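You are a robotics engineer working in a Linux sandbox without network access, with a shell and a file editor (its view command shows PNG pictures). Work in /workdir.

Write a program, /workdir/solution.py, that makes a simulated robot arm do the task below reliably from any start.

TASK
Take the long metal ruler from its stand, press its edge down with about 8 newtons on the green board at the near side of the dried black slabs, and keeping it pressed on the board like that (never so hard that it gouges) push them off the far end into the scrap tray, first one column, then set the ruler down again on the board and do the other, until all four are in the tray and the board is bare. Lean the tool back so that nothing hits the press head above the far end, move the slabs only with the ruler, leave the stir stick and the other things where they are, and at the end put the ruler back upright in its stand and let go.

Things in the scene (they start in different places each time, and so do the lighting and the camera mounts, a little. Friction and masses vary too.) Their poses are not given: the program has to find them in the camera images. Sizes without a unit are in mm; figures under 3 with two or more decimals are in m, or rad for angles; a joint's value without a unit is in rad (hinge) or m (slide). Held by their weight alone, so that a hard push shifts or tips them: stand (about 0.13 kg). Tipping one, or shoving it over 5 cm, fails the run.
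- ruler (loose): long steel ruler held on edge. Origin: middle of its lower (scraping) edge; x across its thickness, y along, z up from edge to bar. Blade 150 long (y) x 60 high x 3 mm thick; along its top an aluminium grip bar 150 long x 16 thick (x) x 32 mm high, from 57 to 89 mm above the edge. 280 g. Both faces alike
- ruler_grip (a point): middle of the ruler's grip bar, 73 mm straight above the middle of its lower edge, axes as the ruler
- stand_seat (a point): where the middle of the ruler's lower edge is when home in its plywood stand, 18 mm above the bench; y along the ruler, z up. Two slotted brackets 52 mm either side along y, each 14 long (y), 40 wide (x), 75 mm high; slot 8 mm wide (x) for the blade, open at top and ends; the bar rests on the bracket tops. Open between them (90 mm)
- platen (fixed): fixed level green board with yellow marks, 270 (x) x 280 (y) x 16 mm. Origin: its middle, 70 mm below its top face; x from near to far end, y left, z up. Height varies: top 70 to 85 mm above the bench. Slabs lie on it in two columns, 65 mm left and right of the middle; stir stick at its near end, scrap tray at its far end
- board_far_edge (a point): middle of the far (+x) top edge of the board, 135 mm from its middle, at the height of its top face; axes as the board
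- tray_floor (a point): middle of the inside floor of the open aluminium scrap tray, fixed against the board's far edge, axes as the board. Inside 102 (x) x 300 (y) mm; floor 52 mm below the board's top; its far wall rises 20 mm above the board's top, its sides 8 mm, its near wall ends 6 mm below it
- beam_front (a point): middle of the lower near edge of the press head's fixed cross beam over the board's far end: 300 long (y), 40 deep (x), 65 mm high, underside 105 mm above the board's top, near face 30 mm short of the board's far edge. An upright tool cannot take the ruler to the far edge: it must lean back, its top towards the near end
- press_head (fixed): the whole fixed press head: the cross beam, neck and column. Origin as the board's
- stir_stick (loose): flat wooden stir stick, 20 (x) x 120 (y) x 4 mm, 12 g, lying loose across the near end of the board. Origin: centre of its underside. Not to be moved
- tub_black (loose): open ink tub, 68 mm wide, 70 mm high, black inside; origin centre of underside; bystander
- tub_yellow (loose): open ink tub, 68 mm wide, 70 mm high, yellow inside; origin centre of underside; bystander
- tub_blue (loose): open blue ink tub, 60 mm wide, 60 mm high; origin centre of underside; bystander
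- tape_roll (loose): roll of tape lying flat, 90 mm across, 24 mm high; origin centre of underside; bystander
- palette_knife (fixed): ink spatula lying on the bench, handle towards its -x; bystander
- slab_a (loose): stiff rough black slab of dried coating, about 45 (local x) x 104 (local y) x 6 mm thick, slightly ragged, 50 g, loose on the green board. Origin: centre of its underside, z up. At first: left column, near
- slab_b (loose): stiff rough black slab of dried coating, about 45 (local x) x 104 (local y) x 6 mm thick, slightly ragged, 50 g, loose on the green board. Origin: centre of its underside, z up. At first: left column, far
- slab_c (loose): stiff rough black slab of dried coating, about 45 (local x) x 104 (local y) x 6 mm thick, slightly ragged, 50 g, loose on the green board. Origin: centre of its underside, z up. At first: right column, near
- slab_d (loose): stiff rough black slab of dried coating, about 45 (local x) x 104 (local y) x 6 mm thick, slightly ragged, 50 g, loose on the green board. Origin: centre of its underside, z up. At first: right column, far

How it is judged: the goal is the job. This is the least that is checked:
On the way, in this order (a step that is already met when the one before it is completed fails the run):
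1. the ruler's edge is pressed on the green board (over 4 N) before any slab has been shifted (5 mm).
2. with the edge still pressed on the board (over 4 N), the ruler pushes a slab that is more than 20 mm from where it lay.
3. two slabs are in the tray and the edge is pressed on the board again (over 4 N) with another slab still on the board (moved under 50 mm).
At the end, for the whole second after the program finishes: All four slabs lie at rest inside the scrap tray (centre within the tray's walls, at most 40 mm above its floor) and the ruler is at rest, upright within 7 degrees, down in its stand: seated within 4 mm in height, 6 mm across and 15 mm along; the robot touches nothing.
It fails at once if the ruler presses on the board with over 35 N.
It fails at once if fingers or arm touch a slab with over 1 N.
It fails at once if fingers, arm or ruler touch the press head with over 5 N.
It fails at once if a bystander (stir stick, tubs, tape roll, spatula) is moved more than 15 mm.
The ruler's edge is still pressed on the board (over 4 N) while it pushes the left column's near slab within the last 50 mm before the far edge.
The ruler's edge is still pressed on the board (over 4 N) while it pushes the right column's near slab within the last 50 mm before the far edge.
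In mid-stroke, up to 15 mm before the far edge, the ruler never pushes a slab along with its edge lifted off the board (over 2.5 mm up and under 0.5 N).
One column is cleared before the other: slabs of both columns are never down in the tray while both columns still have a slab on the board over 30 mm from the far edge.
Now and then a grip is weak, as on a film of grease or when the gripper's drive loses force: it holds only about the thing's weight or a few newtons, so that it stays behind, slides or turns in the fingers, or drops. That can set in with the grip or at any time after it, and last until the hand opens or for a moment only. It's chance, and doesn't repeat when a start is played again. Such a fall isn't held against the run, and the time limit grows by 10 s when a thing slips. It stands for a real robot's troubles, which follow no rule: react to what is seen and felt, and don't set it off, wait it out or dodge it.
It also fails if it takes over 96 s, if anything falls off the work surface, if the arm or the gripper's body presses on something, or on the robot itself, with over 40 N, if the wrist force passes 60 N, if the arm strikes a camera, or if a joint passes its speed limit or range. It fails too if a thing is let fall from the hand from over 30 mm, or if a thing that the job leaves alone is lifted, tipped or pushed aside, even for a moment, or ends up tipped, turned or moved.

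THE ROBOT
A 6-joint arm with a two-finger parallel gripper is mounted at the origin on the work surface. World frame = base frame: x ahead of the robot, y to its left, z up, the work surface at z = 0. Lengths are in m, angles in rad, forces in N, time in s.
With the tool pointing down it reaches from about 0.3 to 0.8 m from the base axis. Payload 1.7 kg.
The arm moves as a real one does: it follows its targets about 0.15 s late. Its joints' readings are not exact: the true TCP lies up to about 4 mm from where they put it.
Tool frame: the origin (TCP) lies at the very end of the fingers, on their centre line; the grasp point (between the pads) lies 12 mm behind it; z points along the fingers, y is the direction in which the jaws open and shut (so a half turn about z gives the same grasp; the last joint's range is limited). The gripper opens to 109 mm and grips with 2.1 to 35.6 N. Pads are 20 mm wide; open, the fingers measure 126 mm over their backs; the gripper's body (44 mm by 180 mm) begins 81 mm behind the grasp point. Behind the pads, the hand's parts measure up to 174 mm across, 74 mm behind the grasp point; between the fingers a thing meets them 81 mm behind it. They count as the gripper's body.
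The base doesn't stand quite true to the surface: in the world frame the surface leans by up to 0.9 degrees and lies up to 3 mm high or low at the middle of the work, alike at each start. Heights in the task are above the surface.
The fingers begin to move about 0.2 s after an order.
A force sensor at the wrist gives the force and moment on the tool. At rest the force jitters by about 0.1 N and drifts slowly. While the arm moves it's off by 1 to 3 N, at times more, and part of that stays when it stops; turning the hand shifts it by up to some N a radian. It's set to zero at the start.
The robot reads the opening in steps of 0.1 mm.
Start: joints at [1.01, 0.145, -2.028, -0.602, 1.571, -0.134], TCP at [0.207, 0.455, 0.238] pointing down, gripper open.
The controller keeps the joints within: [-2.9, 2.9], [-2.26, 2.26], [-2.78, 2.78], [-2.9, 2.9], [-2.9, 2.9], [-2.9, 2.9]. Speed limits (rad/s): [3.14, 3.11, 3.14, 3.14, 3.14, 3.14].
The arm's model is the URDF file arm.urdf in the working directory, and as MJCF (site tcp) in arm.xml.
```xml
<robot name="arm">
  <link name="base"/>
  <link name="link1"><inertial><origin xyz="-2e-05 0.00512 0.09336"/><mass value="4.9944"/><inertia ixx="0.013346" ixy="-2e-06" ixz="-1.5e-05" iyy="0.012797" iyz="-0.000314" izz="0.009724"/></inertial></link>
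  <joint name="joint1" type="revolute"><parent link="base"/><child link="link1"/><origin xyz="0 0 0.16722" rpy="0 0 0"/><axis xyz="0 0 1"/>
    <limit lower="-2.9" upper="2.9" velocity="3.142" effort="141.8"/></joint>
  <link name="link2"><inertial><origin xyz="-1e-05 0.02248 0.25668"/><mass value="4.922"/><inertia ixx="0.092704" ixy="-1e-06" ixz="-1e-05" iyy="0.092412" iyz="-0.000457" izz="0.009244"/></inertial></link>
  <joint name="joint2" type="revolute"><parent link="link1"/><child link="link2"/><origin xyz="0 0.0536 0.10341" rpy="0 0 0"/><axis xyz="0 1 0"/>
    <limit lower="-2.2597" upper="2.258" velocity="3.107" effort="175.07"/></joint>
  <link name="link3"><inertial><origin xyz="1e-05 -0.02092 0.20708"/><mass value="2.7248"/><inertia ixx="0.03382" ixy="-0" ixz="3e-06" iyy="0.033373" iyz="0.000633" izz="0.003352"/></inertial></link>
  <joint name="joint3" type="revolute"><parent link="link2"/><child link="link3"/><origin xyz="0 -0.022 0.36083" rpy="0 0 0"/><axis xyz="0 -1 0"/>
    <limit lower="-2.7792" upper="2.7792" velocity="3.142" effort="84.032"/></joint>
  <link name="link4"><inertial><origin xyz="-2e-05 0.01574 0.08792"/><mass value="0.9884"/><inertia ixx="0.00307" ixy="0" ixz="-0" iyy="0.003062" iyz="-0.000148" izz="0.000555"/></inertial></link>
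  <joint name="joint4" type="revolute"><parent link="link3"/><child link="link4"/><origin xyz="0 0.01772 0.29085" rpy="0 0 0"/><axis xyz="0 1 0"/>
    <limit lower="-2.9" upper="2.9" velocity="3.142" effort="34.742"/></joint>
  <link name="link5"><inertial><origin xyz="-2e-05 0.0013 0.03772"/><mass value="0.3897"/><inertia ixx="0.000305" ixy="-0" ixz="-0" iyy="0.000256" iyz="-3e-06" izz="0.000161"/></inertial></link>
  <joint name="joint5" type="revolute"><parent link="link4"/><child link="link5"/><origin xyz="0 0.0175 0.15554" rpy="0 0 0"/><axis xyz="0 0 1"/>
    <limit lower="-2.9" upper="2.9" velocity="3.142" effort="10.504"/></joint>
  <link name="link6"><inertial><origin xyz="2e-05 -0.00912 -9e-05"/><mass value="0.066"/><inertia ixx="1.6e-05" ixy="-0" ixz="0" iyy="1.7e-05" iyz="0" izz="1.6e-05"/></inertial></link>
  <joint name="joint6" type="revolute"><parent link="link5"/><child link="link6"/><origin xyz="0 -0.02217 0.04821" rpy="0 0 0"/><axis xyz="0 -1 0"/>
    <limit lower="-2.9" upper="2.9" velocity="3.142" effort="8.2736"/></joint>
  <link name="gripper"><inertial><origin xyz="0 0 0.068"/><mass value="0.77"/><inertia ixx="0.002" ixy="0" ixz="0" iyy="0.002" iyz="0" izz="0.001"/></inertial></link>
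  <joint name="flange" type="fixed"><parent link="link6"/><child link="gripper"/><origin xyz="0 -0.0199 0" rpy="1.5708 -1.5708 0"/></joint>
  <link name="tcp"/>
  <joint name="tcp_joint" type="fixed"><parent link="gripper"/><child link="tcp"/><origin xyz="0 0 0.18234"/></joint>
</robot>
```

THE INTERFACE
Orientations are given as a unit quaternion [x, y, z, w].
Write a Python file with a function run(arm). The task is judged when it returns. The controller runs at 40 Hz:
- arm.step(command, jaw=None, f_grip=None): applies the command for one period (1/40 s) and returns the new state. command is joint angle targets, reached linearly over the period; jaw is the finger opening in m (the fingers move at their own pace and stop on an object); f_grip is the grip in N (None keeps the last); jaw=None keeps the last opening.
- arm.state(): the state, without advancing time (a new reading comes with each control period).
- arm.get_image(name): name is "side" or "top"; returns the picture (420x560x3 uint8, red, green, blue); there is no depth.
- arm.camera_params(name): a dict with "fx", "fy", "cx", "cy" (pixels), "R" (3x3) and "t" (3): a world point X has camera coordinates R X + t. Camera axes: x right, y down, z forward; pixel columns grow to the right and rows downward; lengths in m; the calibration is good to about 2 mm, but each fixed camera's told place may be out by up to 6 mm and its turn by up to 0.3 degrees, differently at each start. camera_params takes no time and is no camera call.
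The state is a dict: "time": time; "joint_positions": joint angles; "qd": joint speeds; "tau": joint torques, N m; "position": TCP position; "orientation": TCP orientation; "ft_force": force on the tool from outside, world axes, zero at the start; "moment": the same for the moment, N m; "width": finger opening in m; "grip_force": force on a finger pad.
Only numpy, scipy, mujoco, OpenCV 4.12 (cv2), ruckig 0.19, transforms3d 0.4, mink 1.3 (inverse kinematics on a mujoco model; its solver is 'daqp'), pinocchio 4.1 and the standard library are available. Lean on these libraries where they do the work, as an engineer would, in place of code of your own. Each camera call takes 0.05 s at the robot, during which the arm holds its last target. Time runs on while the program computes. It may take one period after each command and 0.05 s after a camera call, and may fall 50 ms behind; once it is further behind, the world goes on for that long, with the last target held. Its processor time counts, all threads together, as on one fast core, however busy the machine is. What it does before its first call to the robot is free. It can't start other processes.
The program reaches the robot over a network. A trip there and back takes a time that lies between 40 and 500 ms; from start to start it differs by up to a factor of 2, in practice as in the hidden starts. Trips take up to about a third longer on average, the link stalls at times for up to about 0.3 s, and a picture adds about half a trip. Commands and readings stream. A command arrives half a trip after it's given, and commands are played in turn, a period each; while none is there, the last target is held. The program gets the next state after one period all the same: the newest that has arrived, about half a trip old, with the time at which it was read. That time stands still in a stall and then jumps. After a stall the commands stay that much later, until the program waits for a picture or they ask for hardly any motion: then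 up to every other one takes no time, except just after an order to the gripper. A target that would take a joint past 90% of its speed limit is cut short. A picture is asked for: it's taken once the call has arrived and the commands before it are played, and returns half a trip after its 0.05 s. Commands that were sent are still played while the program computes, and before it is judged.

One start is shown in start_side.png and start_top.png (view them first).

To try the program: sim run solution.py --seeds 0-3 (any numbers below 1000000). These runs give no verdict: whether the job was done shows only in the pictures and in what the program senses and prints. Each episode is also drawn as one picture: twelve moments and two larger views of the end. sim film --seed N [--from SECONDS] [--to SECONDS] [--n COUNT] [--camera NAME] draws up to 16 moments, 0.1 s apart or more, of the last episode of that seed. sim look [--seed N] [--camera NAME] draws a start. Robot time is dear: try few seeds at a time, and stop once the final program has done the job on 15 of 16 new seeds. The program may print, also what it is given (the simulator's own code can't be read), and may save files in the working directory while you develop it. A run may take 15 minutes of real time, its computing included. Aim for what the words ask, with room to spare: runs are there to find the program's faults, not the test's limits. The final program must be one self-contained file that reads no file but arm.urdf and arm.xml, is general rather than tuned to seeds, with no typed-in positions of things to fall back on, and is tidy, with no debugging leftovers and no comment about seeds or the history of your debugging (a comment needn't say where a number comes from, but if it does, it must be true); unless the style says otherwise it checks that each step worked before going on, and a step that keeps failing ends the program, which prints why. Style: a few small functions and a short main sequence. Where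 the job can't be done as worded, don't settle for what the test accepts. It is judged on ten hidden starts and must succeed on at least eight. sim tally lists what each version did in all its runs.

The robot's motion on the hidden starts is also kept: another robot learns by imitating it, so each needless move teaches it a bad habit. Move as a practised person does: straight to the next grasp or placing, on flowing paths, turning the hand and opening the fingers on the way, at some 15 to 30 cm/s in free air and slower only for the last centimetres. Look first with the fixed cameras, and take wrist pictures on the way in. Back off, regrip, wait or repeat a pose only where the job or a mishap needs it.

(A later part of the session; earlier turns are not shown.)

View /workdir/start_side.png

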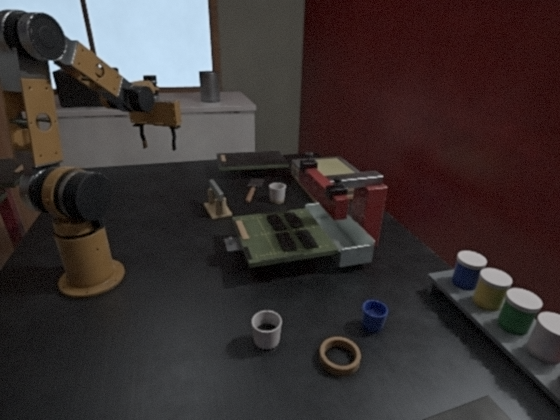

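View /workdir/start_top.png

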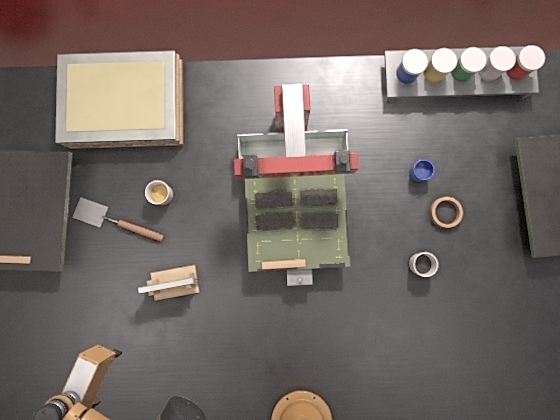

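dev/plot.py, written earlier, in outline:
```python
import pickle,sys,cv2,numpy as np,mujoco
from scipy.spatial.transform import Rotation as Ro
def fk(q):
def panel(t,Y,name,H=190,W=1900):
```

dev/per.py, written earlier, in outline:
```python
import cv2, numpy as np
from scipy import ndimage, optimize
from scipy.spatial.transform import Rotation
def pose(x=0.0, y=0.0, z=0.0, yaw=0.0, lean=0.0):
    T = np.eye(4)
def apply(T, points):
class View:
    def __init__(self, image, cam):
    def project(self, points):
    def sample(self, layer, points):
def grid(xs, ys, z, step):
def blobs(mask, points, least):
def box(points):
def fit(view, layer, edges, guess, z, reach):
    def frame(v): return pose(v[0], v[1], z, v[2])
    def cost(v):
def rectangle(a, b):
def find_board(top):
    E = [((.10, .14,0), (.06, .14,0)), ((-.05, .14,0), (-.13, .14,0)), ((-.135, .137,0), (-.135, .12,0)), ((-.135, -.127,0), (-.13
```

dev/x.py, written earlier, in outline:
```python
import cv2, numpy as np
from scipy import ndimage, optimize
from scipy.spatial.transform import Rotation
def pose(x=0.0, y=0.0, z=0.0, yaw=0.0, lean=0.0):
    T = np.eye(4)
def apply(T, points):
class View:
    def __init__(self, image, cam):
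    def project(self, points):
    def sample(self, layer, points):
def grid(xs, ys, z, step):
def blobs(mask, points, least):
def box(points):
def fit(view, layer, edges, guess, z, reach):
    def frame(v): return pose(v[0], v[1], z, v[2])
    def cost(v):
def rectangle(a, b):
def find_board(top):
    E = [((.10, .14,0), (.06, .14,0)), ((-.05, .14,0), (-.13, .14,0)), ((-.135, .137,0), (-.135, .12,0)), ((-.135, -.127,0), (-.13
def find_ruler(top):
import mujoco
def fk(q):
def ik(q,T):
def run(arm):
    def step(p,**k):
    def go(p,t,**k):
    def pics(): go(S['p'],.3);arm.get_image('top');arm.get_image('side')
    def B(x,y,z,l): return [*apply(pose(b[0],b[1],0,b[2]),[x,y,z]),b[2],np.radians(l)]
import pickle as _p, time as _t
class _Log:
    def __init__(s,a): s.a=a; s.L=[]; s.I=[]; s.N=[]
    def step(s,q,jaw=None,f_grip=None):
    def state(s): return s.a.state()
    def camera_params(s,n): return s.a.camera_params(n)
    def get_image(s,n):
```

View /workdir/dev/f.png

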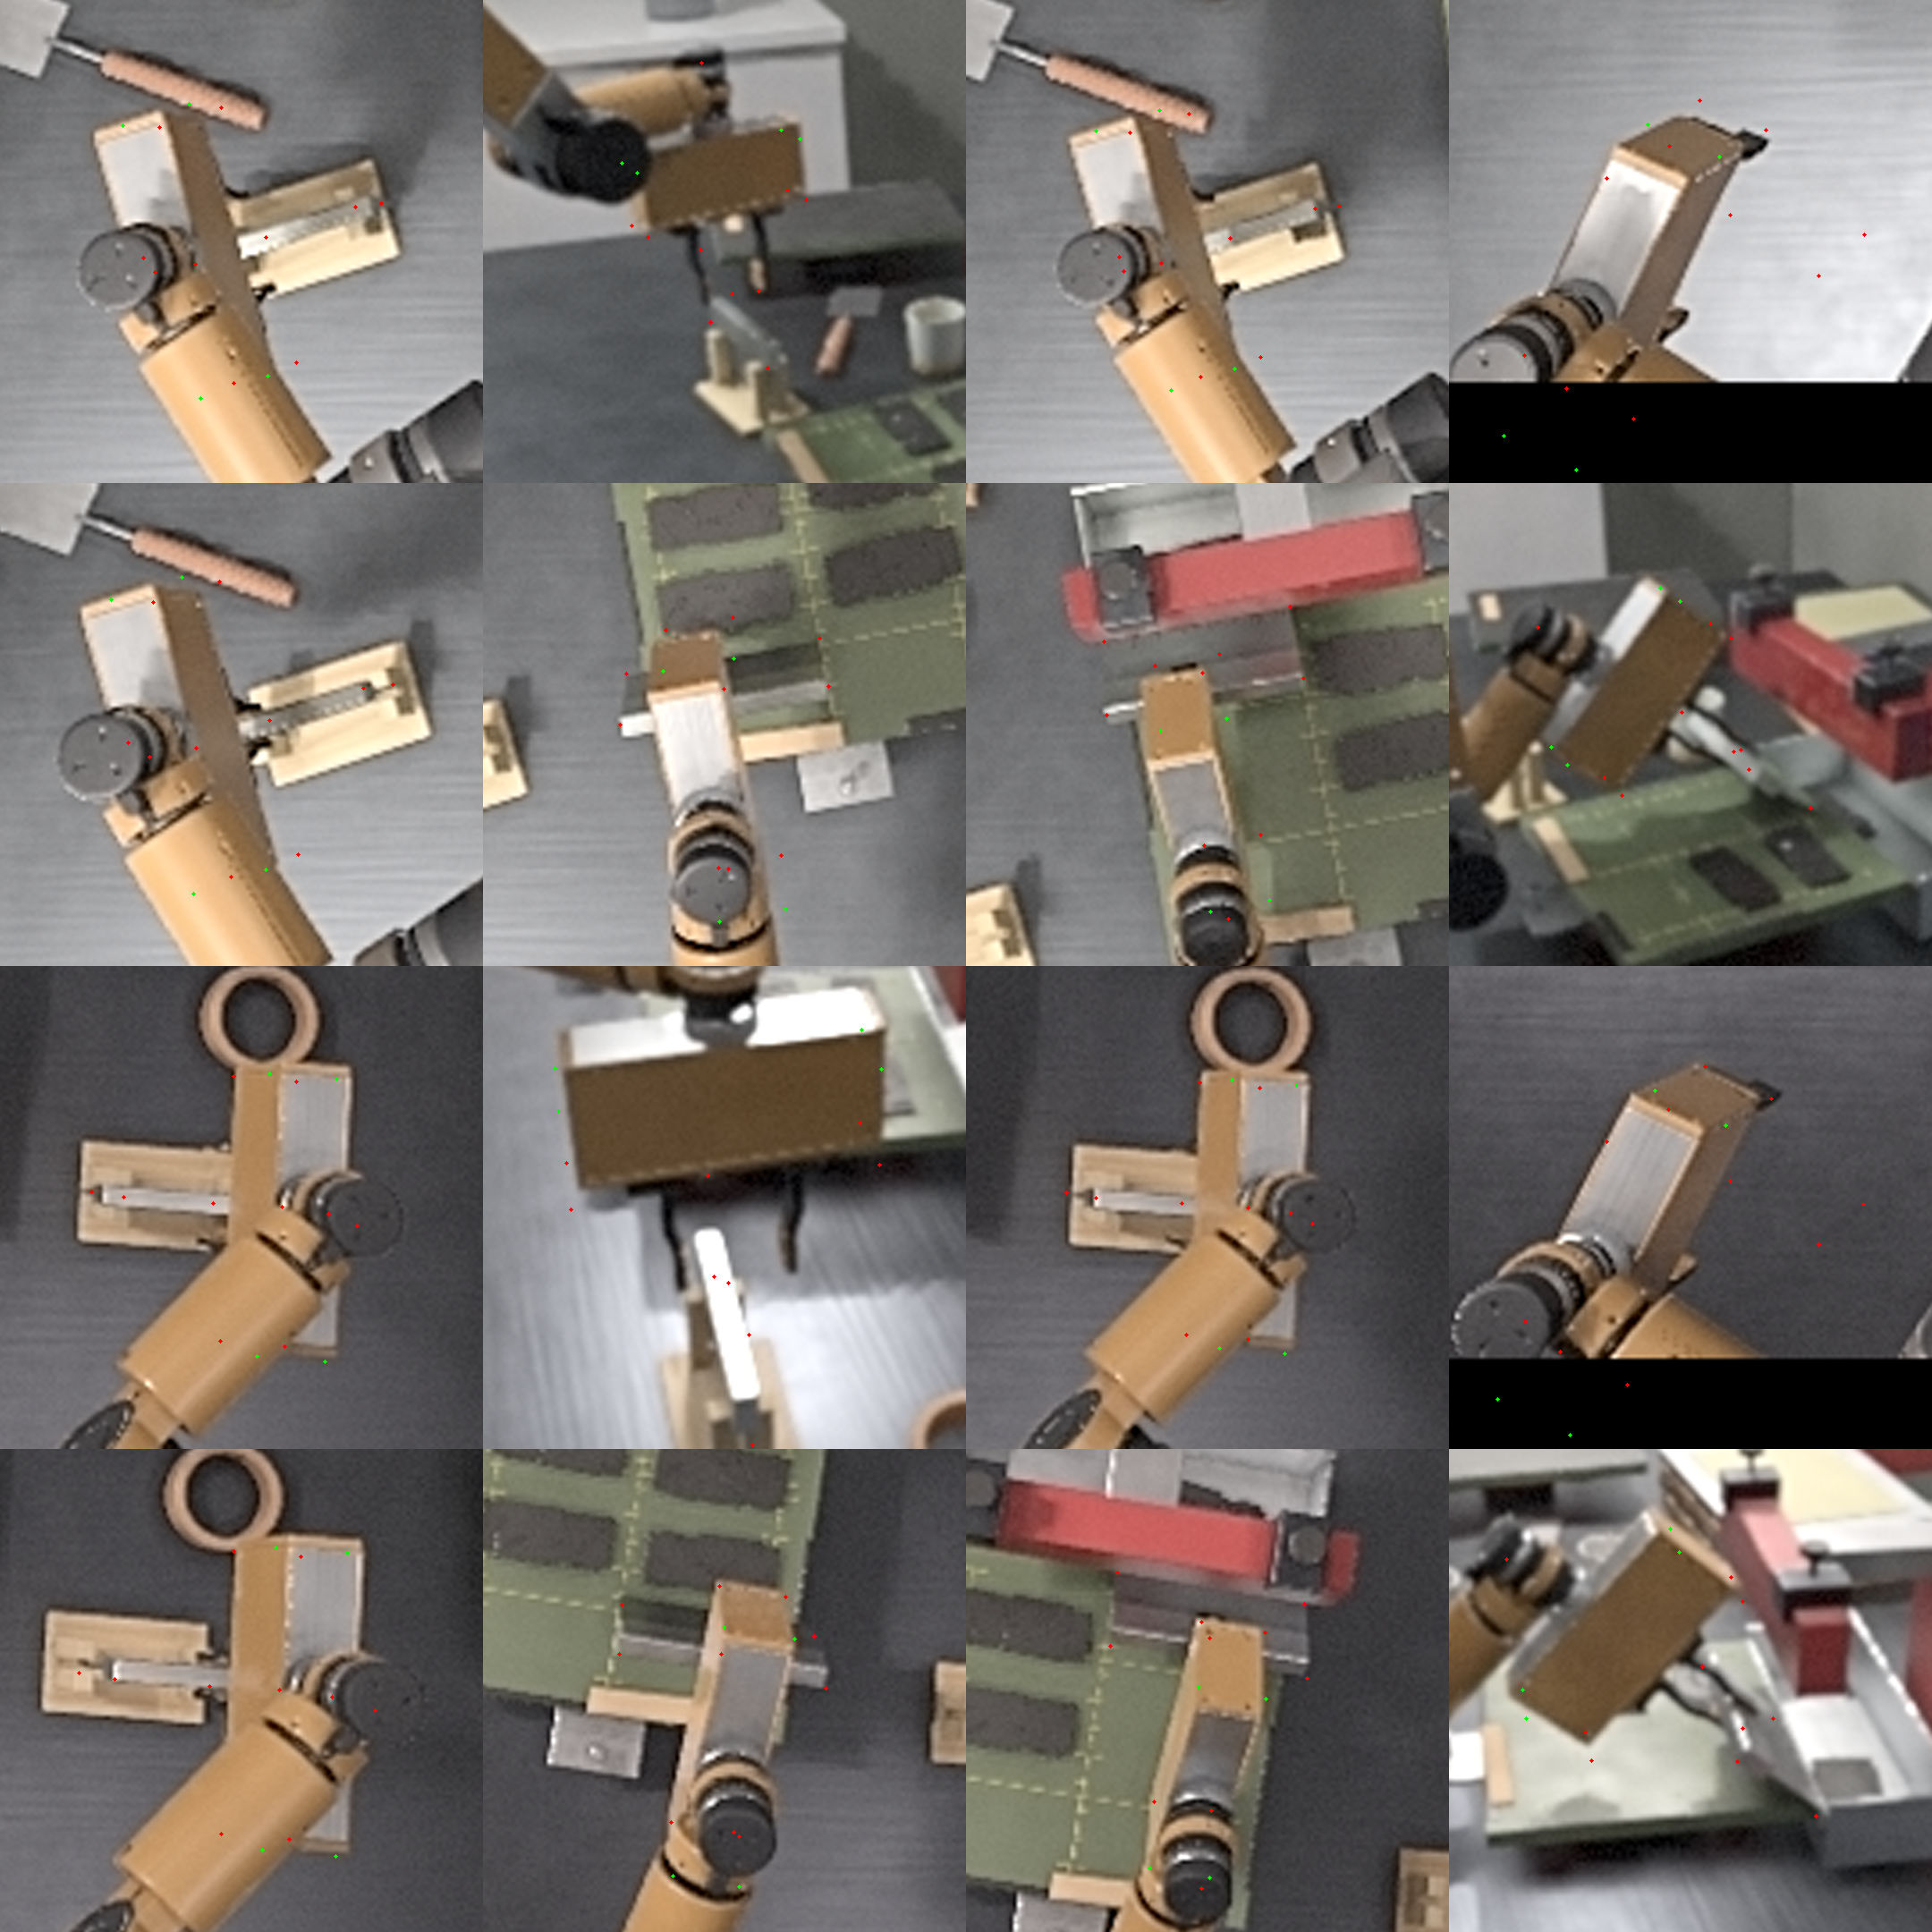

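```bash
cd /workdir/dev; cat > h2.py <<'E'
from plot import *
from per import *
np.set_printoptions(precision=2,suppress=True,linewidth=200)
data=[]
for r,f in enumerate(('log_216743572294.pkl','log_216741032369.pkl')):
    A,I=load(f)
    k=np.argmax(A['grip_force']>.2);print('onset',A['width'][k-1:k+1]*1e3,A['width'][k+60]*1e3)
    t=A['time'];print('M',A['moment'][(t>5.8)&(t<6.6)].mean(0)*1e3,A['moment'][(t>9.6)&(t<10)].mean(0)*1e3)
    for k in(2,4,6,16):
        n,im,cam,st,_=I[k];data.append((r,View(im,cam),fk(st['joint_positions'])))
def score(V,T,g,off):
    L,W,zt,zb,rim=g;C=apply(np.linalg.inv(T),-V.cam['R'].T@V.cam['t']);s=np.sign(C[0])*W
    E=np.array([[(-s,L,zt),(s,L,zt)],[(-s,L-rim,zt),(s,L-rim,zt)],[(s,L,zt),(s,L,zb)],[(s,L,zt),(s,.035,zt)],[(-s,L,zt),(-s,.035,zt)],[(s,L,zb),(s,.04,zb)]])
    P=apply(T,np.linspace(E[:,0],E[:,1],14)[1:-1]);u=V.project(P+[*off,0]);d=u[:,-1]-u[:,0];n=(np.array([d[1],-d[0]])/np.hypot(*d))[:,None]*.7
    im=V.image.astype('f4');S=lambda u:np.array([ndimage.map_coordinates(im[...,c],u,order=1) for c in range(3)])
    return np.sqrt(np.linalg.norm((S(u+n)-S(u-n)).mean(1),axis=0)).mean()
g=np.array([.09,.022,-.175,-.098,.005]);O=np.array([[-.002,.004],[.006,-.002]])
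f=lambda v:-sum(score(V,T,v[:5]/1e3,v[5:].reshape(2,2)[r]/1e3) for r,V,T in data)
for zt,zb in((-.175,-.098),(-.168,-.093),(-.18,-.1)):
    g[2:4]=zt,zb;v=np.r_[g,O.ravel()]*1e3
    r=optimize.minimize(f,v,method='BFGS',options=dict(eps=.1,maxiter=40));print(r.x,r.fun)
o=[]
for _,V,T in data:
    P=apply(T,grid((-.06,.06),(-.11,.11),-.172,.0005));o.append(np.stack([V.sample(V.image[...,k],P) for k in(2,1,0)],-1).transpose(1,0,2)[::-1,::-1].copy());cv2.rectangle(o[-1],(76,40),(164,400),(0,255,0))
cv2.imwrite('f.png',np.hstack(o))
E
python h2.py
```

View /workdir/dev/f.png

```text
onset [21.38 20.84] 15.875999999999998
M [ 9.91  0.34 -4.34] [ 38.09  12.15 -13.58]
onset [31.32 30.78] 15.875999999999998
M [ 3.3  -2.82 -2.47] [11.53  2.06 -3.22]
[  90.46   22.84 -176.97  -95.9     5.43   -2.95    3.86    7.52   -1.37] -56.090622
[  91.02   20.77 -172.24  -90.74    5.33   -3.87    6.6     7.27   -1.07] -51.596237
[  90.05   22.32 -180.7   -97.93    5.47   -3.2     4.63    7.78    0.03] -56.155796
```

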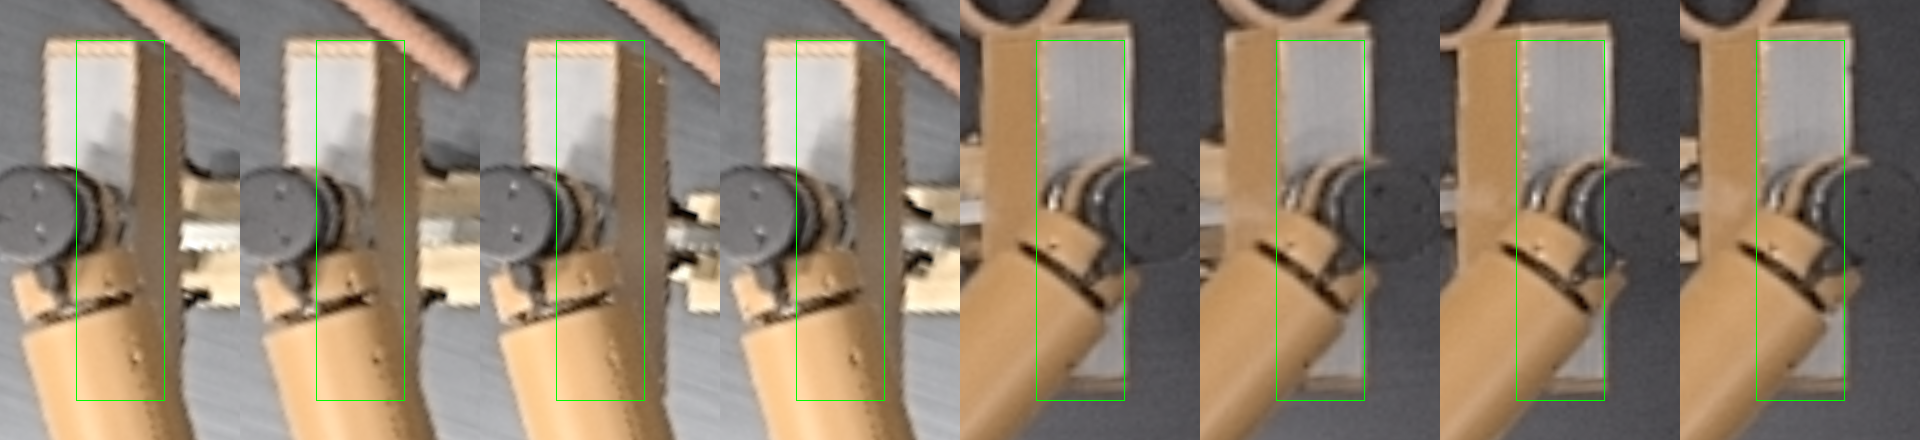

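```bash
cd /workdir; cat > solution.py <<'E'
"""Scrape the dried slabs off the green board with the ruler, then put the ruler back.

The top camera finds the board, the slabs and the ruler; the hand's own outline in the same
camera ties them to the arm's readings. Heights are found by touch.

A place is (x, y, yaw) on the bench. A pose is (x, y, z, yaw, lean) of the middle of the
ruler's edge, or of where that would be if the hand held the ruler.
"""
from collections import deque

import cv2
import mujoco
import numpy as np
from scipy import ndimage
from scipy.spatial.transform import Rotation

DT = 1 / 40
LAG = 0.25                          # from a command to the reading that shows it

# Heights above the bench.
SEAT_Z, BAR_TOP_Z = 0.018, 0.107
BOARD_LOW, BOARD_HIGH = 0.070, 0.085
BOARD_Z = (BOARD_LOW + BOARD_HIGH) / 2
HOVER_Z, CARRY_Z = 0.105, 0.130

# The stroke, in the board's frame. The lean grows along it: the wrist cannot fold
# far enough at the near end, and the hand must stay clear of the beam at the far end.
LANE_Y = 0.073
NEAR_X, END_X = -0.050, 0.129
NEAR_LEAN, END_LEAN = np.radians([25, 46])
RUN_UP = 0.018

PRESS, TOUCH, GRIP = 8.0, 2.5, 35.0
PRESS_GAIN = 0.0007                 # m/s per newton of force error
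BAR_WIDTH, JAW_OPEN = 0.016, 0.050
AIR_SPEED, STROKE_SPEED = 0.27, 0.04

TCP_ON_RULER = np.array([[0, 1, 0, 0], [1, 0, 0, 0], [0, 0, -1, 0.061], [0, 0, 0, 1.0]])


class Failure(Exception):
    """A step did not work and cannot be made good."""


# ---------------------------------------------------------------- geometry

def matrix(x, y, z, yaw, lean=0.0):
    frame = np.eye(4)
    frame[:3, :3] = Rotation.from_euler("ZY", [yaw, -lean]).as_matrix()
    frame[:3, 3] = x, y, z
    return frame


def locate(place, points):
    """World coordinates of points given in a place's frame (both broadcast)."""
    px, py, yaw = np.moveaxis(np.asarray(place, float), -1, 0)
    x, y, z = np.moveaxis(np.asarray(points, float), -1, 0)
    c, s = np.cos(yaw), np.sin(yaw)
    return np.stack(np.broadcast_arrays(px + c * x - s * y, py + s * x + c * y, z), -1)


def at(place, x, y, z, lean=0.0):
    return np.array([*locate(place, (x, y, z)), place[2], lean])


def on_lane(board, side, x, z):
    """Pose along the stroke of the left (side 1) or right (side -1) column."""
    return at(board, x, side * LANE_Y, z, np.interp(x, [NEAR_X, END_X], [NEAR_LEAN, END_LEAN]))


def grid(xs, ys, zs):
    return np.stack(np.meshgrid(xs, ys, zs, indexing="ij"), -1).squeeze()


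# ---------------------------------------------------------------- seeing

class View:
    """A picture that can be read at world points."""

    def __init__(self, image, camera):
        self.image, self.camera = image.astype(np.float32), camera
        self.eye = -camera["R"].T @ camera["t"]

    def project(self, points):
        c = self.camera
        p = points @ c["R"].T + c["t"]
        return p[..., :2] / p[..., 2:] * (c["fx"], c["fy"]) + (c["cx"], c["cy"])

    def colours(self, pixels):
        rows = pixels.astype(np.float32).reshape(len(pixels), -1, 2)
        return cv2.remap(self.image, rows, None, cv2.INTER_LINEAR).reshape(*pixels.shape[:-1], 3)

    def tints(self, points):
        """How green, how warm and how red the points look, whatever their brightness."""
        r, g, b = np.moveaxis(self.colours(self.project(points)), -1, 0)
        return np.array([g - (r + b) / 2, r - b, r - g]) / (r + g + b + 30)

    def contrast(self, edges):
        """Mean colour step across each set of straight edges (sets, edges, 2 ends, 3)."""
        a, b = np.moveaxis(self.project(edges), 2, 0)
        line = np.linspace(a, b, 16, axis=2)[:, :, 1:-1]
        across = ((b - a)[..., ::-1] * (1, -1))[:, :, None]
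        across *= 0.7 / np.linalg.norm(across, axis=-1, keepdims=True)
        step = (self.colours(line + across) - self.colours(line - across)).mean(2)
        return np.sqrt(np.linalg.norm(step, axis=-1)).mean(1)

    def fit(self, edges, place, reach, turn):
        """The place, within reach and turn of a guess, where the edges show best."""
        for step, angle in (0.0015, 0.015), (0.0003, 0.003):
            shifts = step * np.arange(-round(reach / step), round(reach / step) + 1)
            turns = angle * np.arange(-round(turn / angle), round(turn / angle) + 1)
            places = place + grid(shifts, shifts, turns).reshape(-1, 3)
            place = places[self.contrast(locate(places[:, None, None], edges)).argmax()]
            reach, turn = step, min(turn, angle)
        return place


def work_area(z):
    return grid(np.arange(0.2, 0.85, 0.004), np.arange(-0.6, 0.6, 0.004), z)


def find_board(view):
    """Place of the board: the largest green patch, refined on the clean parts of its rim."""
    points = work_area(BOARD_Z)
    labels, _ = ndimage.label(cv2.blur(view.tints(points)[0], (3, 3)) > 0.02)
    sizes = np.bincount(labels.ravel(), minlength=2)[1:]
    if sizes.max() < 1000:
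        raise Failure("the green board is not in sight")
    patch = points[labels == sizes.argmax() + 1][:, :2].astype(np.float32)
    (x, y), size, degrees = cv2.minAreaRect(patch)
    quarters = round(degrees / 90)
    yaw = np.radians(degrees - 90 * quarters)
    hidden_by_beam = 0.270 - size[quarters % 2]
    x, y, _ = locate((x, y, yaw), (hidden_by_beam / 2, 0, 0))
    rim = [[(0.100, 0.140), (0.070, 0.140)], [(0.100, -0.140), (0.030, -0.140)],
           [(-0.040, 0.140), (-0.135, 0.140)], [(-0.105, -0.140), (-0.135, -0.140)],
           [(-0.135, 0.140), (-0.135, 0.118)], [(-0.135, -0.140), (-0.135, -0.125)]]
    return view.fit(np.insert(rim, 2, BOARD_Z, axis=2), np.array([x, y, yaw]), 0.011, 0.045)


def find_stand(view):
    """Rough place of the stand: a plywood plate with bare bench all round it."""
    points = work_area(SEAT_Z)
    _, warm, red = view.tints(points)
    wood = np.clip(warm, 0, 0.1) * ((red > 0) & (red < 0.12))
    span = np.linspace(-0.1, 0.1, 51)
    matches = []
    for yaw in np.radians(np.arange(-48, 49, 6)):
        u, v, _ = np.moveaxis(abs(locate((0, 0, -yaw), grid(span, span, 0))), -1, 0)
        plate = (u > 0.012) & (u < 0.036) & (v < 0.062)
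        around = ((u > 0.046) | (v > 0.08)) & (u < 0.056) & (v < 0.09)
        score = cv2.filter2D(wood, -1, plate / plate.sum() - around / around.sum())
        matches.append((score.max(), *points.reshape(-1, 3)[score.argmax(), :2], yaw))
    score, *place = max(matches)
    if score < 0.04:
        raise Failure("the ruler's stand is not in sight")
    return np.array(place)


def find_ruler(view):
    """Place of the ruler in its stand, from the top face of its bar."""
    corners = np.array([(1, 1, 1), (1, -1, 1), (-1, -1, 1), (-1, 1, 1)]) * (BAR_WIDTH / 2, 0.075, BAR_TOP_Z)
    return view.fit(np.stack([corners, np.roll(corners, 1, 0)], 1), find_stand(view), 0.011, 0.16)


def nearest_slab(view, board, side):
    """Board x of the near side of a column's nearest slab, or None if the column is bare."""
    xs = np.arange(-0.06, 0.114, 0.002)
    green = view.tints(locate(board, grid(xs, side * np.arange(0.035, 0.1, 0.002), BOARD_Z)))[0]
    covered = ndimage.binary_opening((green < 0.016).mean(1) > 0.4, np.ones(3))
    return xs[covered.argmax()] if covered.any() else None


def camera_shift(view, tcp):
    """How far the picture shows the gripper's body from where the joint readings put it."""
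    side = 0.022 * np.sign((view.eye - tcp[:3, 3]) @ tcp[:3, 0])
    front, lid, top, bottom = 0.090, 0.0845, -0.182, -0.098
    edges = np.array([[(-side, front, top), (side, front, top)], [(-side, lid, top), (side, lid, top)],
                      [(-side, front, top), (-side, 0.035, top)], [(side, front, top), (side, 0.035, top)],
                      [(side, front, top), (side, front, bottom)], [(side, front, bottom), (side, 0.04, bottom)]])
    return view.fit(edges @ tcp[:3, :3].T + tcp[:3, 3], np.zeros(3), 0.018, 0.0)


# ---------------------------------------------------------------- moving and feeling

class Robot:
    """The arm, steered by the pose of the ruler's edge."""

    def __init__(self, arm):
        self.model = mujoco.MjModel.from_xml_path("arm.xml")
        self.data = mujoco.MjData(self.model)
        self.arm, self.state = arm, arm.state()
        self.q = np.array(self.state["joint_positions"])
        edge = self.edge()
        self.pose = np.array([*edge[:3, 3], np.arctan2(edge[1, 0], edge[0, 0]), 0.0])
        self.fresh = True                       # whether the last period brought a new reading
        self.lifts = deque([0.0], maxlen=6)     # latest upward wrist forces
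        self.tare = 0.0

    def tcp(self, q):
        self.data.qpos[:] = q
        mujoco.mj_fwdPosition(self.model, self.data)
        frame = np.eye(4)
        frame[:3, :3], frame[:3, 3] = self.data.site("tcp").xmat.reshape(3, 3), self.data.site("tcp").xpos
        return frame

    def edge(self):
        return self.tcp(self.state["joint_positions"]) @ np.linalg.inv(TCP_ON_RULER)

    def height(self):
        return self.edge()[2, 3]

    def force(self):
        """Upward force on the ruler since it last hung free."""
        return np.mean(list(self.lifts)[-2:]) - self.tare

    def has_ruler(self):
        return self.state["width"] > 0.0015

    def grips_firmly(self):
        return abs(self.state["width"] - BAR_WIDTH) < 0.0015 and self.state["grip_force"] > GRIP / 2

    def step(self, pose, jaw=None):
        goal, jacobian = matrix(*pose) @ TCP_ON_RULER, np.zeros((6, 6))
        for _ in range(3):
            now = self.tcp(self.q)
            turn = Rotation.from_matrix(goal[:3, :3] @ now[:3, :3].T).as_rotvec()
            mujoco.mj_jacSite(self.model, self.data, jacobian[:3], jacobian[3:], self.model.site("tcp").id)
            self.q = self.q + np.linalg.solve(jacobian, np.r_[goal[:3, 3] - now[:3, 3], turn])
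        state = self.arm.step(self.q, jaw=jaw, f_grip=None if jaw is None else GRIP)
        self.fresh = state["time"] > self.state["time"]
        self.pose, self.state = np.array(pose), state
        if self.fresh:
            self.lifts.append(state["ft_force"][2])

    def move(self, *poses, speed=AIR_SPEED, jaw=None):
        """One flowing move through the poses, its corners and its ends rounded off."""
        path = [self.pose]
        for pose in poses:
            length = np.linalg.norm((pose - path[-1]) * (1, 1, 1, 0.12, 0.2))
            path.extend(np.linspace(path[-1], pose, int(length / speed / DT) + 2)[1:])
        window = np.hanning(23)
        path = np.pad(path, ((10, 10), (0, 0)), "edge")
        for pose in ndimage.convolve1d(path, window / window.sum(), axis=0, mode="nearest")[1:]:
            self.step(pose, jaw)
            jaw = None

    def hold(self, until, seconds, jaw=None):
        """Stay put until a condition is met; False if the time runs out first."""
        end = self.state["time"] + seconds
        self.step(self.pose, jaw)
        while not until() and self.state["time"] < end:
            self.step(self.pose)
        return until()

    def picture(self):
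        return View(self.arm.get_image("top"), self.arm.camera_params("top"))

    def look(self):
        """Once at rest in free air: zero the force, return a picture and its shift from the arm."""
        self.hold(lambda: abs(self.state["qd"]).max() < 0.015
                  and abs(self.state["joint_positions"] - self.q).max() < 0.01, 1.0)
        self.tare = np.mean(list(self.lifts)[-3:])
        view = self.picture()
        return view, camera_shift(view, self.tcp(self.arm.state()["joint_positions"]))

    def lower(self, expected, lowest):
        """Go straight down, slowly from the expected height on; False if nothing is met."""
        pose, speed = self.pose.copy(), 0.0
        while self.force() < TOUCH:
            if not self.has_ruler():
                raise Failure("the ruler has dropped out of the hand")
            if self.height() < lowest:
                return False
            wanted = np.clip(3 * (pose[2] - expected), 0.009, 0.03)
            speed = min(wanted, speed + 0.15 * DT)
            lead = wanted * LAG + 0.001         # bounds the force of the touch if the link stalls
            pose[2] = min(pose[2], max(pose[2] - speed * DT, self.height() - lead))
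            self.step(pose)
        pose[2] = max(pose[2], self.height() - 0.0015)
        self.step(pose)
        return True

    def press(self, pose, force):
        """One period towards the pose, at whatever height keeps the force on the edge."""
        rise = PRESS_GAIN * DT * (self.force() - force) * self.fresh
        self.step([*pose[:2], self.pose[2] + rise, *pose[3:]])

    def open(self, width):
        if not self.hold(lambda: self.state["width"] > min(width - 0.002, 0.03), 2.0, jaw=width):
            raise Failure("the gripper does not open")

    def close(self):
        return self.hold(self.grips_firmly, 1.5, jaw=0.0)


# ---------------------------------------------------------------- the job

def take_ruler(robot, seen):
    """Lift the ruler until its weight is felt; return the stand's place in the arm's readings."""
    robot.move(at(seen, 0, 0, CARRY_Z), at(seen, 0, 0, SEAT_Z + 0.04), jaw=JAW_OPEN)
    stand = seen - robot.look()[1]
    robot.move(at(stand, 0, 0, SEAT_Z), speed=0.15)
    for _ in range(3):
        if robot.close():
            return stand
        robot.open(JAW_OPEN)
    raise Failure("no firm grip on the ruler")


def stroke(robot, board, side, x):
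    """Push from x to the far edge, only while pressing. Return the x reached."""
    speed, firm_z = 0.0, robot.height()
    first_z, deadline = firm_z, robot.state["time"] + 15
    while x < END_X:
        force, z = robot.force(), robot.height()
        if force > PRESS - 1.5:
            firm_z = z
        if z < firm_z - 0.003 or z < first_z - 0.009 or not robot.grips_firmly():
            break
        if robot.state["time"] > deadline or np.linalg.norm(robot.state["ft_force"][:2]) > 20:
            raise Failure("the ruler is stuck on the board")
        wanted = STROKE_SPEED * np.clip((force - 4.5) / 2, 0, 1)
        speed += np.clip(wanted - speed, -0.15 * DT, 0.06 * DT)
        speed = min(speed, np.sqrt(0.1 * (END_X - x)))
        x += speed * DT
        robot.press(on_lane(board, side, x, 0), PRESS)
    return x


def run(arm):
    robot = Robot(arm)
    try:
        view = robot.picture()
        board, ruler = find_board(view), find_ruler(view)
        sides = (1, -1) if ruler[1] > board[1] else (-1, 1)
        near = {side: nearest_slab(view, board, side) for side in sides}
        stand = take_ruler(robot, ruler)
        print(near, (ruler - stand) * 1e3)
        way = [at(stand, 0, 0, CARRY_Z + 0.01)]
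        level = BOARD_HIGH
        for side in sides:
            x = near[side] - RUN_UP
            robot.move(*way, on_lane(board, side, x, HOVER_Z))
            view, shift = robot.look()
            robot.lower(level, BOARD_LOW - 0.012)
            level = robot.height()
            print(shift * 1e3, level, nearest_slab(view, board, -side), stroke(robot, board - shift, side, x), robot.height())
            way = [on_lane(board - shift, side, END_X - 0.003, level + 0.015), on_lane(board - shift, side, 0.08, 0.12)]
        robot.move(*way, at(stand, 0, 0, 0.12), at(stand, 0, 0, 0.09))
        view, shift = robot.look()
        print(shift * 1e3, [nearest_slab(view, board, s) for s in sides], robot.lower(SEAT_Z, 0), robot.height())
        if robot.height() < .04:
            robot.open(JAW_OPEN)
            robot.move(at(stand, 0, 0, 0.08))
    except Failure as failure:
        print("Stopped:", failure)
E
cat > dev/t.py <<'E'
import sys,pickle,time;sys.path.insert(0,'..')
import solution as S,per,numpy as np
from plot import load,fk
np.set_printoptions(precision=1,suppress=True,linewidth=200)
for i in range(16):
    d=pickle.load(open(f'c{i}.pkl','rb'));t=time.process_time();V=S.View(d['top'][1],d['top_p']);b=S.find_board(V);r=S.find_ruler(V);t=time.process_time()-t
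    P=per.View(d['top'][0],d['top_p'])
    print(i,(b-per.find_board(P)[0])*1e3,(r-per.find_ruler(P)[0])*1e3,np.array([S.nearest_slab(V,b,s) for s in(1,-1)])*1e3,round(t,2))
for f in('log_216743572294.pkl','log_216741032369.pkl'):
    A,I=load(f)
    print([S.camera_shift(S.View(im,c),fk(st['joint_positions']))[:2]*1e3 for n,im,c,st,_ in I if n=='top'])
E
cd dev; python t.py
```

```text
0 [ 0.3  0.1 -0.6] [0.  0.1 1.5] [-26. -22.] 0.09
1 [-0.3 -0.1 -0.4] [0.1 0.2 5.3] [-22. -30.] 0.09
2 [-0.5  0.6 -0.1] [-0.  -0.3  0.3] [-24. -24.] 0.08
3 [0.7 0.4 1.8] [0.1 0.8 3.4] [-24. -26.] 0.08
4 [0.1 1.  4.6] [ 0.1  0.1 -0.7] [-24. -28.] 0.08
5 [ 0.   0.3 -0.7] [-236.3  936.9 -362.4] [-26. -24.] 0.08
6 [ 0.   0.4 -1.1] [-233.   228.5  121.9] [-30. -26.] 0.08
7 [0.6 0.7 1.1] [-0.1 -0.1 -2.3] [-28. -28.] 0.08
8 [ 0.1  0.  -3.3] [0.6 0.3 1.5] [-26. -20.] 0.08
9 [-0.5  0.4 -1.9] [-0.4  0.7  4.3] [-30. -24.] 0.08
10 [0.3 0.2 2.4] [ 0.1 -0.4  2. ] [-28. -24.] 0.08
11 [-0.1  0.3  0.3] [ 0.4 -0.6  1.8] [-24. -28.] 0.08
12 [-0.2 -0.1 -0.5] [0.2 0.1 0.7] [-22. -20.] 0.08
13 [0.5 1.  0.5] [-0.3  0.  -4.4] [-30. -26.] 0.08
14 [ 0.3 -0.1  2.1] [-0.3  0.2 -3.5] [-24. -26.] 0.08
15 [ 0.2 -0.1 -0.5] [-197.   266.6   78.9] [-26. -28.] 0.08
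[array([-6.9,  8.1]), array([ 0. , 11.7]), array([-4.8, 10.2]), array([-5.7,  9.3]), array([-5.1,  9.3]), array([-6. ,  9.6]), array([-6. ,  9.3]), array([-5.1,  9. ]), array([ 0.3, 11.7]), array([-5.7,  8.7])]
[array([2.7, 3.3]), array([8.1, 0.3]), array([8.1, 0.6]), array([7.2, 0.6]), array([6. , 0.9]), array([3.6, 1.8]), array([3.3, 1.5]), array([5.7, 1.2]), array([8.1, 0.6]), array([8.1, 0. ])]
```

```bash
cd /workdir/dev; cat > t2.py <<'E'
import sys;sys.path.insert(0,'..')
import solution as S,numpy as np
from plot import load,fk
np.set_printoptions(precision=0,suppress=True,linewidth=200)
for f,o in(('log_216743572294.pkl',(-.0055,.0095,0)),('log_216741032369.pkl',(.008,.0005,0))):
    A,I=load(f)
    for k in(2,8):
        n,im,c,st,_=I[k];V=S.View(im,c);T=fk(st['joint_positions'])
        P=S.grid(np.arange(-.016,.017,.002),np.arange(.074,.103,.0015),-.182)@T[:3,:3].T+T[:3,3]+o
        print(P.shape,np.arange(74,103,1.5));print(V.colours(V.project(P)).mean(0).T);print(V.tints(P)[1].mean(0)*1000)
E
python t2.py
```

```text
(17, 20, 3) [ 74.  76.  77.  78.  80.  82.  83.  84.  86.  88.  89.  90.  92.  94.  95.  96.  98. 100. 101. 102.]
[[221. 221. 222. 224. 228. 227. 219. 229. 240. 243. 230. 188. 146. 123. 119. 119. 119. 117. 116. 114.]
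 [216. 215. 215. 215. 216. 210. 198. 204. 212. 214. 202. 164. 127. 109. 110. 114. 116. 116. 115. 113.]
 [212. 211. 209. 208. 205. 196. 178. 179. 184. 185. 174. 141. 109.  96. 103. 110. 114. 116. 115. 114.]]
[13. 15. 19. 25. 34. 47. 65. 77. 84. 86. 87. 91. 90. 73. 46. 25. 11.  4.  1.  2.]
(17, 20, 3) [ 74.  76.  77.  78.  80.  82.  83.  84.  86.  88.  89.  90.  92.  94.  95.  96.  98. 100. 101. 102.]
[[247. 248. 249. 250. 253. 254. 249. 238. 234. 242. 244. 216. 174. 143. 136. 138. 141. 142. 143. 142.]
 [242. 243. 243. 244. 246. 247. 236. 214. 205. 209. 208. 178. 136. 107. 100. 104. 108. 110. 111. 111.]
 [239. 238. 238. 237. 237. 235. 218. 191. 176. 175. 171. 140.  98.  70.  65.  71.  76.  79.  80.  80.]]
[ 11.  12.  14.  17.  21.  25.  43.  70.  91. 102. 111. 134. 172. 211. 213. 197. 185. 176. 172. 170.]
(17, 20, 3) [ 74.  76.  77.  78.  80.  82.  83.  84.  86.  88.  89.  90.  92.  94.  95.  96.  98. 100. 101. 102.]
[[165. 165. 166. 168. 172. 168. 165. 175. 186. 182. 146. 110.  88.  87.  92.  95.  99. 101. 102. 101.]
 [159. 158. 158. 157. 158. 149. 142. 150. 159. 154. 119.  85.  67.  69.  75.  80.  84.  86.  87.  86.]
 [157. 156. 153. 150. 147. 135. 124. 127. 134. 130.  96.  66.  51.  56.  64.  70.  75.  78.  78.  77.]]
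[ 15.  19.  25.  35.  48.  68.  89. 100. 102. 106. 127. 152. 169. 141. 104.  81.  69.  64.  65.  67.]
(17, 20, 3) [ 74.  76.  77.  78.  80.  82.  83.  84.  86.  88.  89.  90.  92.  94.  95.  96.  98. 100. 101. 102.]
[[141. 142. 146. 157. 164. 169. 179. 188. 188. 177. 168. 162. 160. 160. 161. 161. 160. 159. 159. 160.]
 [134. 133. 134. 142. 144. 144. 149. 154. 151. 138. 128. 122. 120. 121. 123. 123. 123. 122. 123. 126.]
 [130. 128. 126. 129. 127. 121. 121. 122. 115. 100.  90.  83.  82.  83.  86.  87.  87.  88.  89.  92.]]
[ 25.  34.  46.  61.  80. 103. 120. 134. 150. 172. 189. 198. 198. 194. 189. 184. 181. 178. 173. 168.]
```

```bash
cd /workdir; python - <<'E'
s=open('solution.py').read()
a=s.index("    def contrast");b=s.index("def work_area")
s=s[:a]+'''    def contrast(self, places, edges):
        """For each place, the mean colour step across a thing's straight edges (pairs of points)."""
        a, b = np.moveaxis(self.project(locate(places[:, None, None], edges)), 2, 0)
        line = np.linspace(a, b, 16, axis=2)[:, :, 1:-1]
        across = ((b - a)[..., ::-1] * (1, -1))[:, :, None]
        across *= 0.7 / np.linalg.norm(across, axis=-1, keepdims=True)
        step = (self.colours(line + across) - self.colours(line - across)).mean(2)
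        return np.sqrt(np.linalg.norm(step, axis=-1)).mean(1)


def best_place(score, place, reach, turn):
    """The place with the highest score within reach and turn of a guess."""
    for step, angle in (0.0015, 0.015), (0.0003, 0.003):
        shifts = step * np.arange(-round(reach / step), round(reach / step) + 1)
        turns = angle * np.arange(-round(turn / angle), round(turn / angle) + 1)
        places = place + grid(shifts, shifts, turns).reshape(-1, 3)
        place = places[score(places).argmax()]
        reach, turn = step, min(turn, angle)
    return place


'''+s[b:]
s=s.replace("    return view.fit(np.insert(rim, 2, BOARD_Z, axis=2), np.array([x, y, yaw]), 0.011, 0.045)","    edges = np.insert(rim, 2, BOARD_Z, axis=2)\n    return best_place(lambda places: view.contrast(places, edges), (x, y, yaw), 0.011, 0.045)")
s=s.replace("    return view.fit(np.stack([corners, np.roll(corners, 1, 0)], 1), find_stand(view), 0.011, 0.16)","    edges = np.stack([corners, np.roll(corners, 1, 0)], 1)\n    return best_place(lambda places: view.contrast(places, edges), find_stand(view), 0.011, 0.16)")
a=s.index("    edges = np.array([[(-side");b=s.index("# ------",a)
s=s[:a]+'''    edges = [[(-side, front, top), (side, front, top)], [(-side, lid, top), (side, lid, top)],
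             [(-side, front, top), (-side, 0.035, top)], [(side, front, top), (side, 0.035, top)],
             [(side, front, top), (side, front, bottom)], [(side, front, bottom), (side, 0.04, bottom)]]
    seam = grid(np.linspace(-0.015, 0.015, 9), [lid - 0.0045, lid + 0.003], top)   # grey lid, orange rim
    edges, seam = (np.array(points) @ tcp[:3, :3].T + tcp[:3, 3] for points in (edges, seam))

    def score(shifts):
        orange = view.colours(view.project(locate(shifts[:, None, None], seam))).mean(1) @ (1, 0, -1)
        return view.contrast(shifts, edges) + 0.04 * (orange[:, 1] - orange[:, 0])

    return best_place(score, np.zeros(3), 0.018, 0.0)


'''+s[b:]
s=s.replace("np.arange(0.2, 0.85","np.arange(0.3, 0.8").replace("around / around.sum())","around / around.sum(),\n                             borderType=cv2.BORDER_CONSTANT)")
open('solution.py','w').write(s)
E
cd dev; python t.py | cut -c1-250; cd ..; cat solution.py dev/log.py > dev/x.py; sim run dev/x.py --seeds 2-5
```

```text
0 [ 0.3  0.1 -0.6] [0.  0.1 1.5] [-26. -22.] 0.08
1 [-0.3 -0.1 -0.4] [0.1 0.2 5.3] [-22. -30.] 0.07
2 [-0.5  0.6 -0.1] [-0.  -0.3  0.3] [-24. -24.] 0.07
3 [0.7 0.4 1.8] [0.1 0.8 3.4] [-24. -26.] 0.07
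4 [0.1 1.  4.6] [ 0.1  0.1 -0.7] [-24. -28.] 0.07
5 [ 0.   0.3 -0.7] [0.  0.3 2.8] [-26. -24.] 0.07
6 [ 0.   0.4 -1.1] [ 0.3 -0.4 -9.2] [-30. -26.] 0.07
7 [0.6 0.7 1.1] [-0.1 -0.1 -2.3] [-28. -28.] 0.07
8 [ 0.1  0.  -3.3] [0.6 0.3 1.5] [-26. -20.] 0.07
9 [-0.5  0.4 -1.9] [-0.4  0.7  4.3] [-30. -24.] 0.07
10 [0.3 0.2 2.4] [ 0.1 -0.4  2. ] [-28. -24.] 0.07
11 [-0.1  0.3  0.3] [ 0.4 -0.6  1.8] [-24. -28.] 0.07
12 [-0.2 -0.1 -0.5] [0.2 0.1 0.7] [-22. -20.] 0.07
13 [0.5 1.  0.5] [-0.3  0.  -4.4] [-30. -26.] 0.07
14 [ 0.3 -0.1  2.1] [-0.3  0.2 -3.5] [-24. -26.] 0.07
15 [ 0.2 -0.1 -0.5] [-0.2 -0.1 -4.5] [-26. -28.] 0.07
[array([-6.9,  7.8]), array([-5.7,  9.9]), array([-5.1, 10.2]), array([-6. ,  9.3]), array([-5.1,  9.3]), array([-5.7,  9.9]), array([-6. ,  9.3]), array([-5.1,  9. ]), array([-5.7, 10.2]), array([-6. ,  8.4])]
[array([2.7, 3.3]), array([7.8, 0.3]), array([7.8, 0.6]), array([6.9, 0.6]), array([6. , 0.9]), array([3.9, 1.8]), array([3.3, 1.5]), array([5.4, 1.2]), array([7.8, 0.6]), array([7.5, 0.3])]
seed 2: ran (35.25 s, 0.12 s of it while the program computed)
  peaks (forces smoothed over 0.04 s; joint_speed as a share of its limit): {'wrist_N': 17.09, 'joint_speed': 0.44}
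  printed:
    {-1: np.float64(-0.025999999999999968), 1: np.float64(-0.023999999999999966)} [8.1 0.3 0. ]
    [5.7 0.9 0. ] 0.08448265964796858 -0.023999999999999966 0.12901488920132703 0.08117870521139448
    [5.7 2.4 0. ] 0.08368185981338702 None 0.12900865282794519 0.08100550157550007
    [6.3 0.9 0. ] [None, None] True 0.02043706573984453
    /workdir/dev/log_217024316505.pkl
seed 3: ran (34.62 s, 0.12 s of it while the program computed)
  peaks (forces smoothed over 0.04 s; joint_speed as a share of its limit): {'wrist_N': 16.28, 'joint_speed': 0.43}
  printed:
    {-1: np.float64(-0.02799999999999997), 1: np.float64(-0.025999999999999968)} [ 3.6 -4.2  0. ]
    [ 0.9 -2.7  0. ] 0.08162721253112404 -0.023999999999999966 0.12900832699492254 0.07934302954724207
    [ 0.6 -1.5  0. ] 0.08170083880006115 None 0.12900522529841602 0.07943422171904768
    [ 3.9 -3.9  0. ] [None, None] True 0.01806569944143823
    /workdir/dev/log_217022205472.pkl
seed 4: ran (35.31 s, 0.12 s of it while the program computed)
  peaks (forces smoothed over 0.04 s; joint_speed as a share of its limit): {'wrist_N': 16.34, 'joint_speed': 0.42}
  printed:
    {-1: np.float64(-0.023999999999999966), 1: np.float64(-0.023999999999999966)} [-4.5  3.3  0. ]
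    [-3.3  2.1  0. ] 0.08433054398626147 -0.025999999999999968 0.12900767653691006 0.08154067084377198
    [-3.9  2.1  0. ] 0.08362697855721038 None 0.1290095840849294 0.08126485550038105
    [-3.9  2.7  0. ] [None, None] True 0.017949479283960477
    /workdir/dev/log_217022476978.pkl
seed 5: ran (38.13 s, 0.11 s of it while the program computed)
  peaks (forces smoothed over 0.04 s; joint_speed as a share of its limit): {'wrist_N': 10.9, 'joint_speed': 0.36}
  printed:
    {-1: np.float64(-0.023999999999999966), 1: np.float64(-0.025999999999999968)} [-2.7  2.1  0. ]
    [-1.5  1.8  0. ] 0.07735715687422225 -0.023999999999999966 0.12900337980843415 0.06840280525596118
    [-0.9  1.8  0. ] 0.06863256978989028 None 0.1290041608475941 0.06786194569898557
    [-0.9  2.7  0. ] [None, None] True 0.008055732686737635
    /workdir/dev/log_217028692844.pkl
seed 2 drawn, picture: /workdir/pics/film_22_2.png
seed 3 drawn, picture: /workdir/pics/film_22_3.png
seed 4 drawn, picture: /workdir/pics/film_22_4.png
seed 5 drawn, picture: /workdir/pics/film_22_5.png
4 run
```

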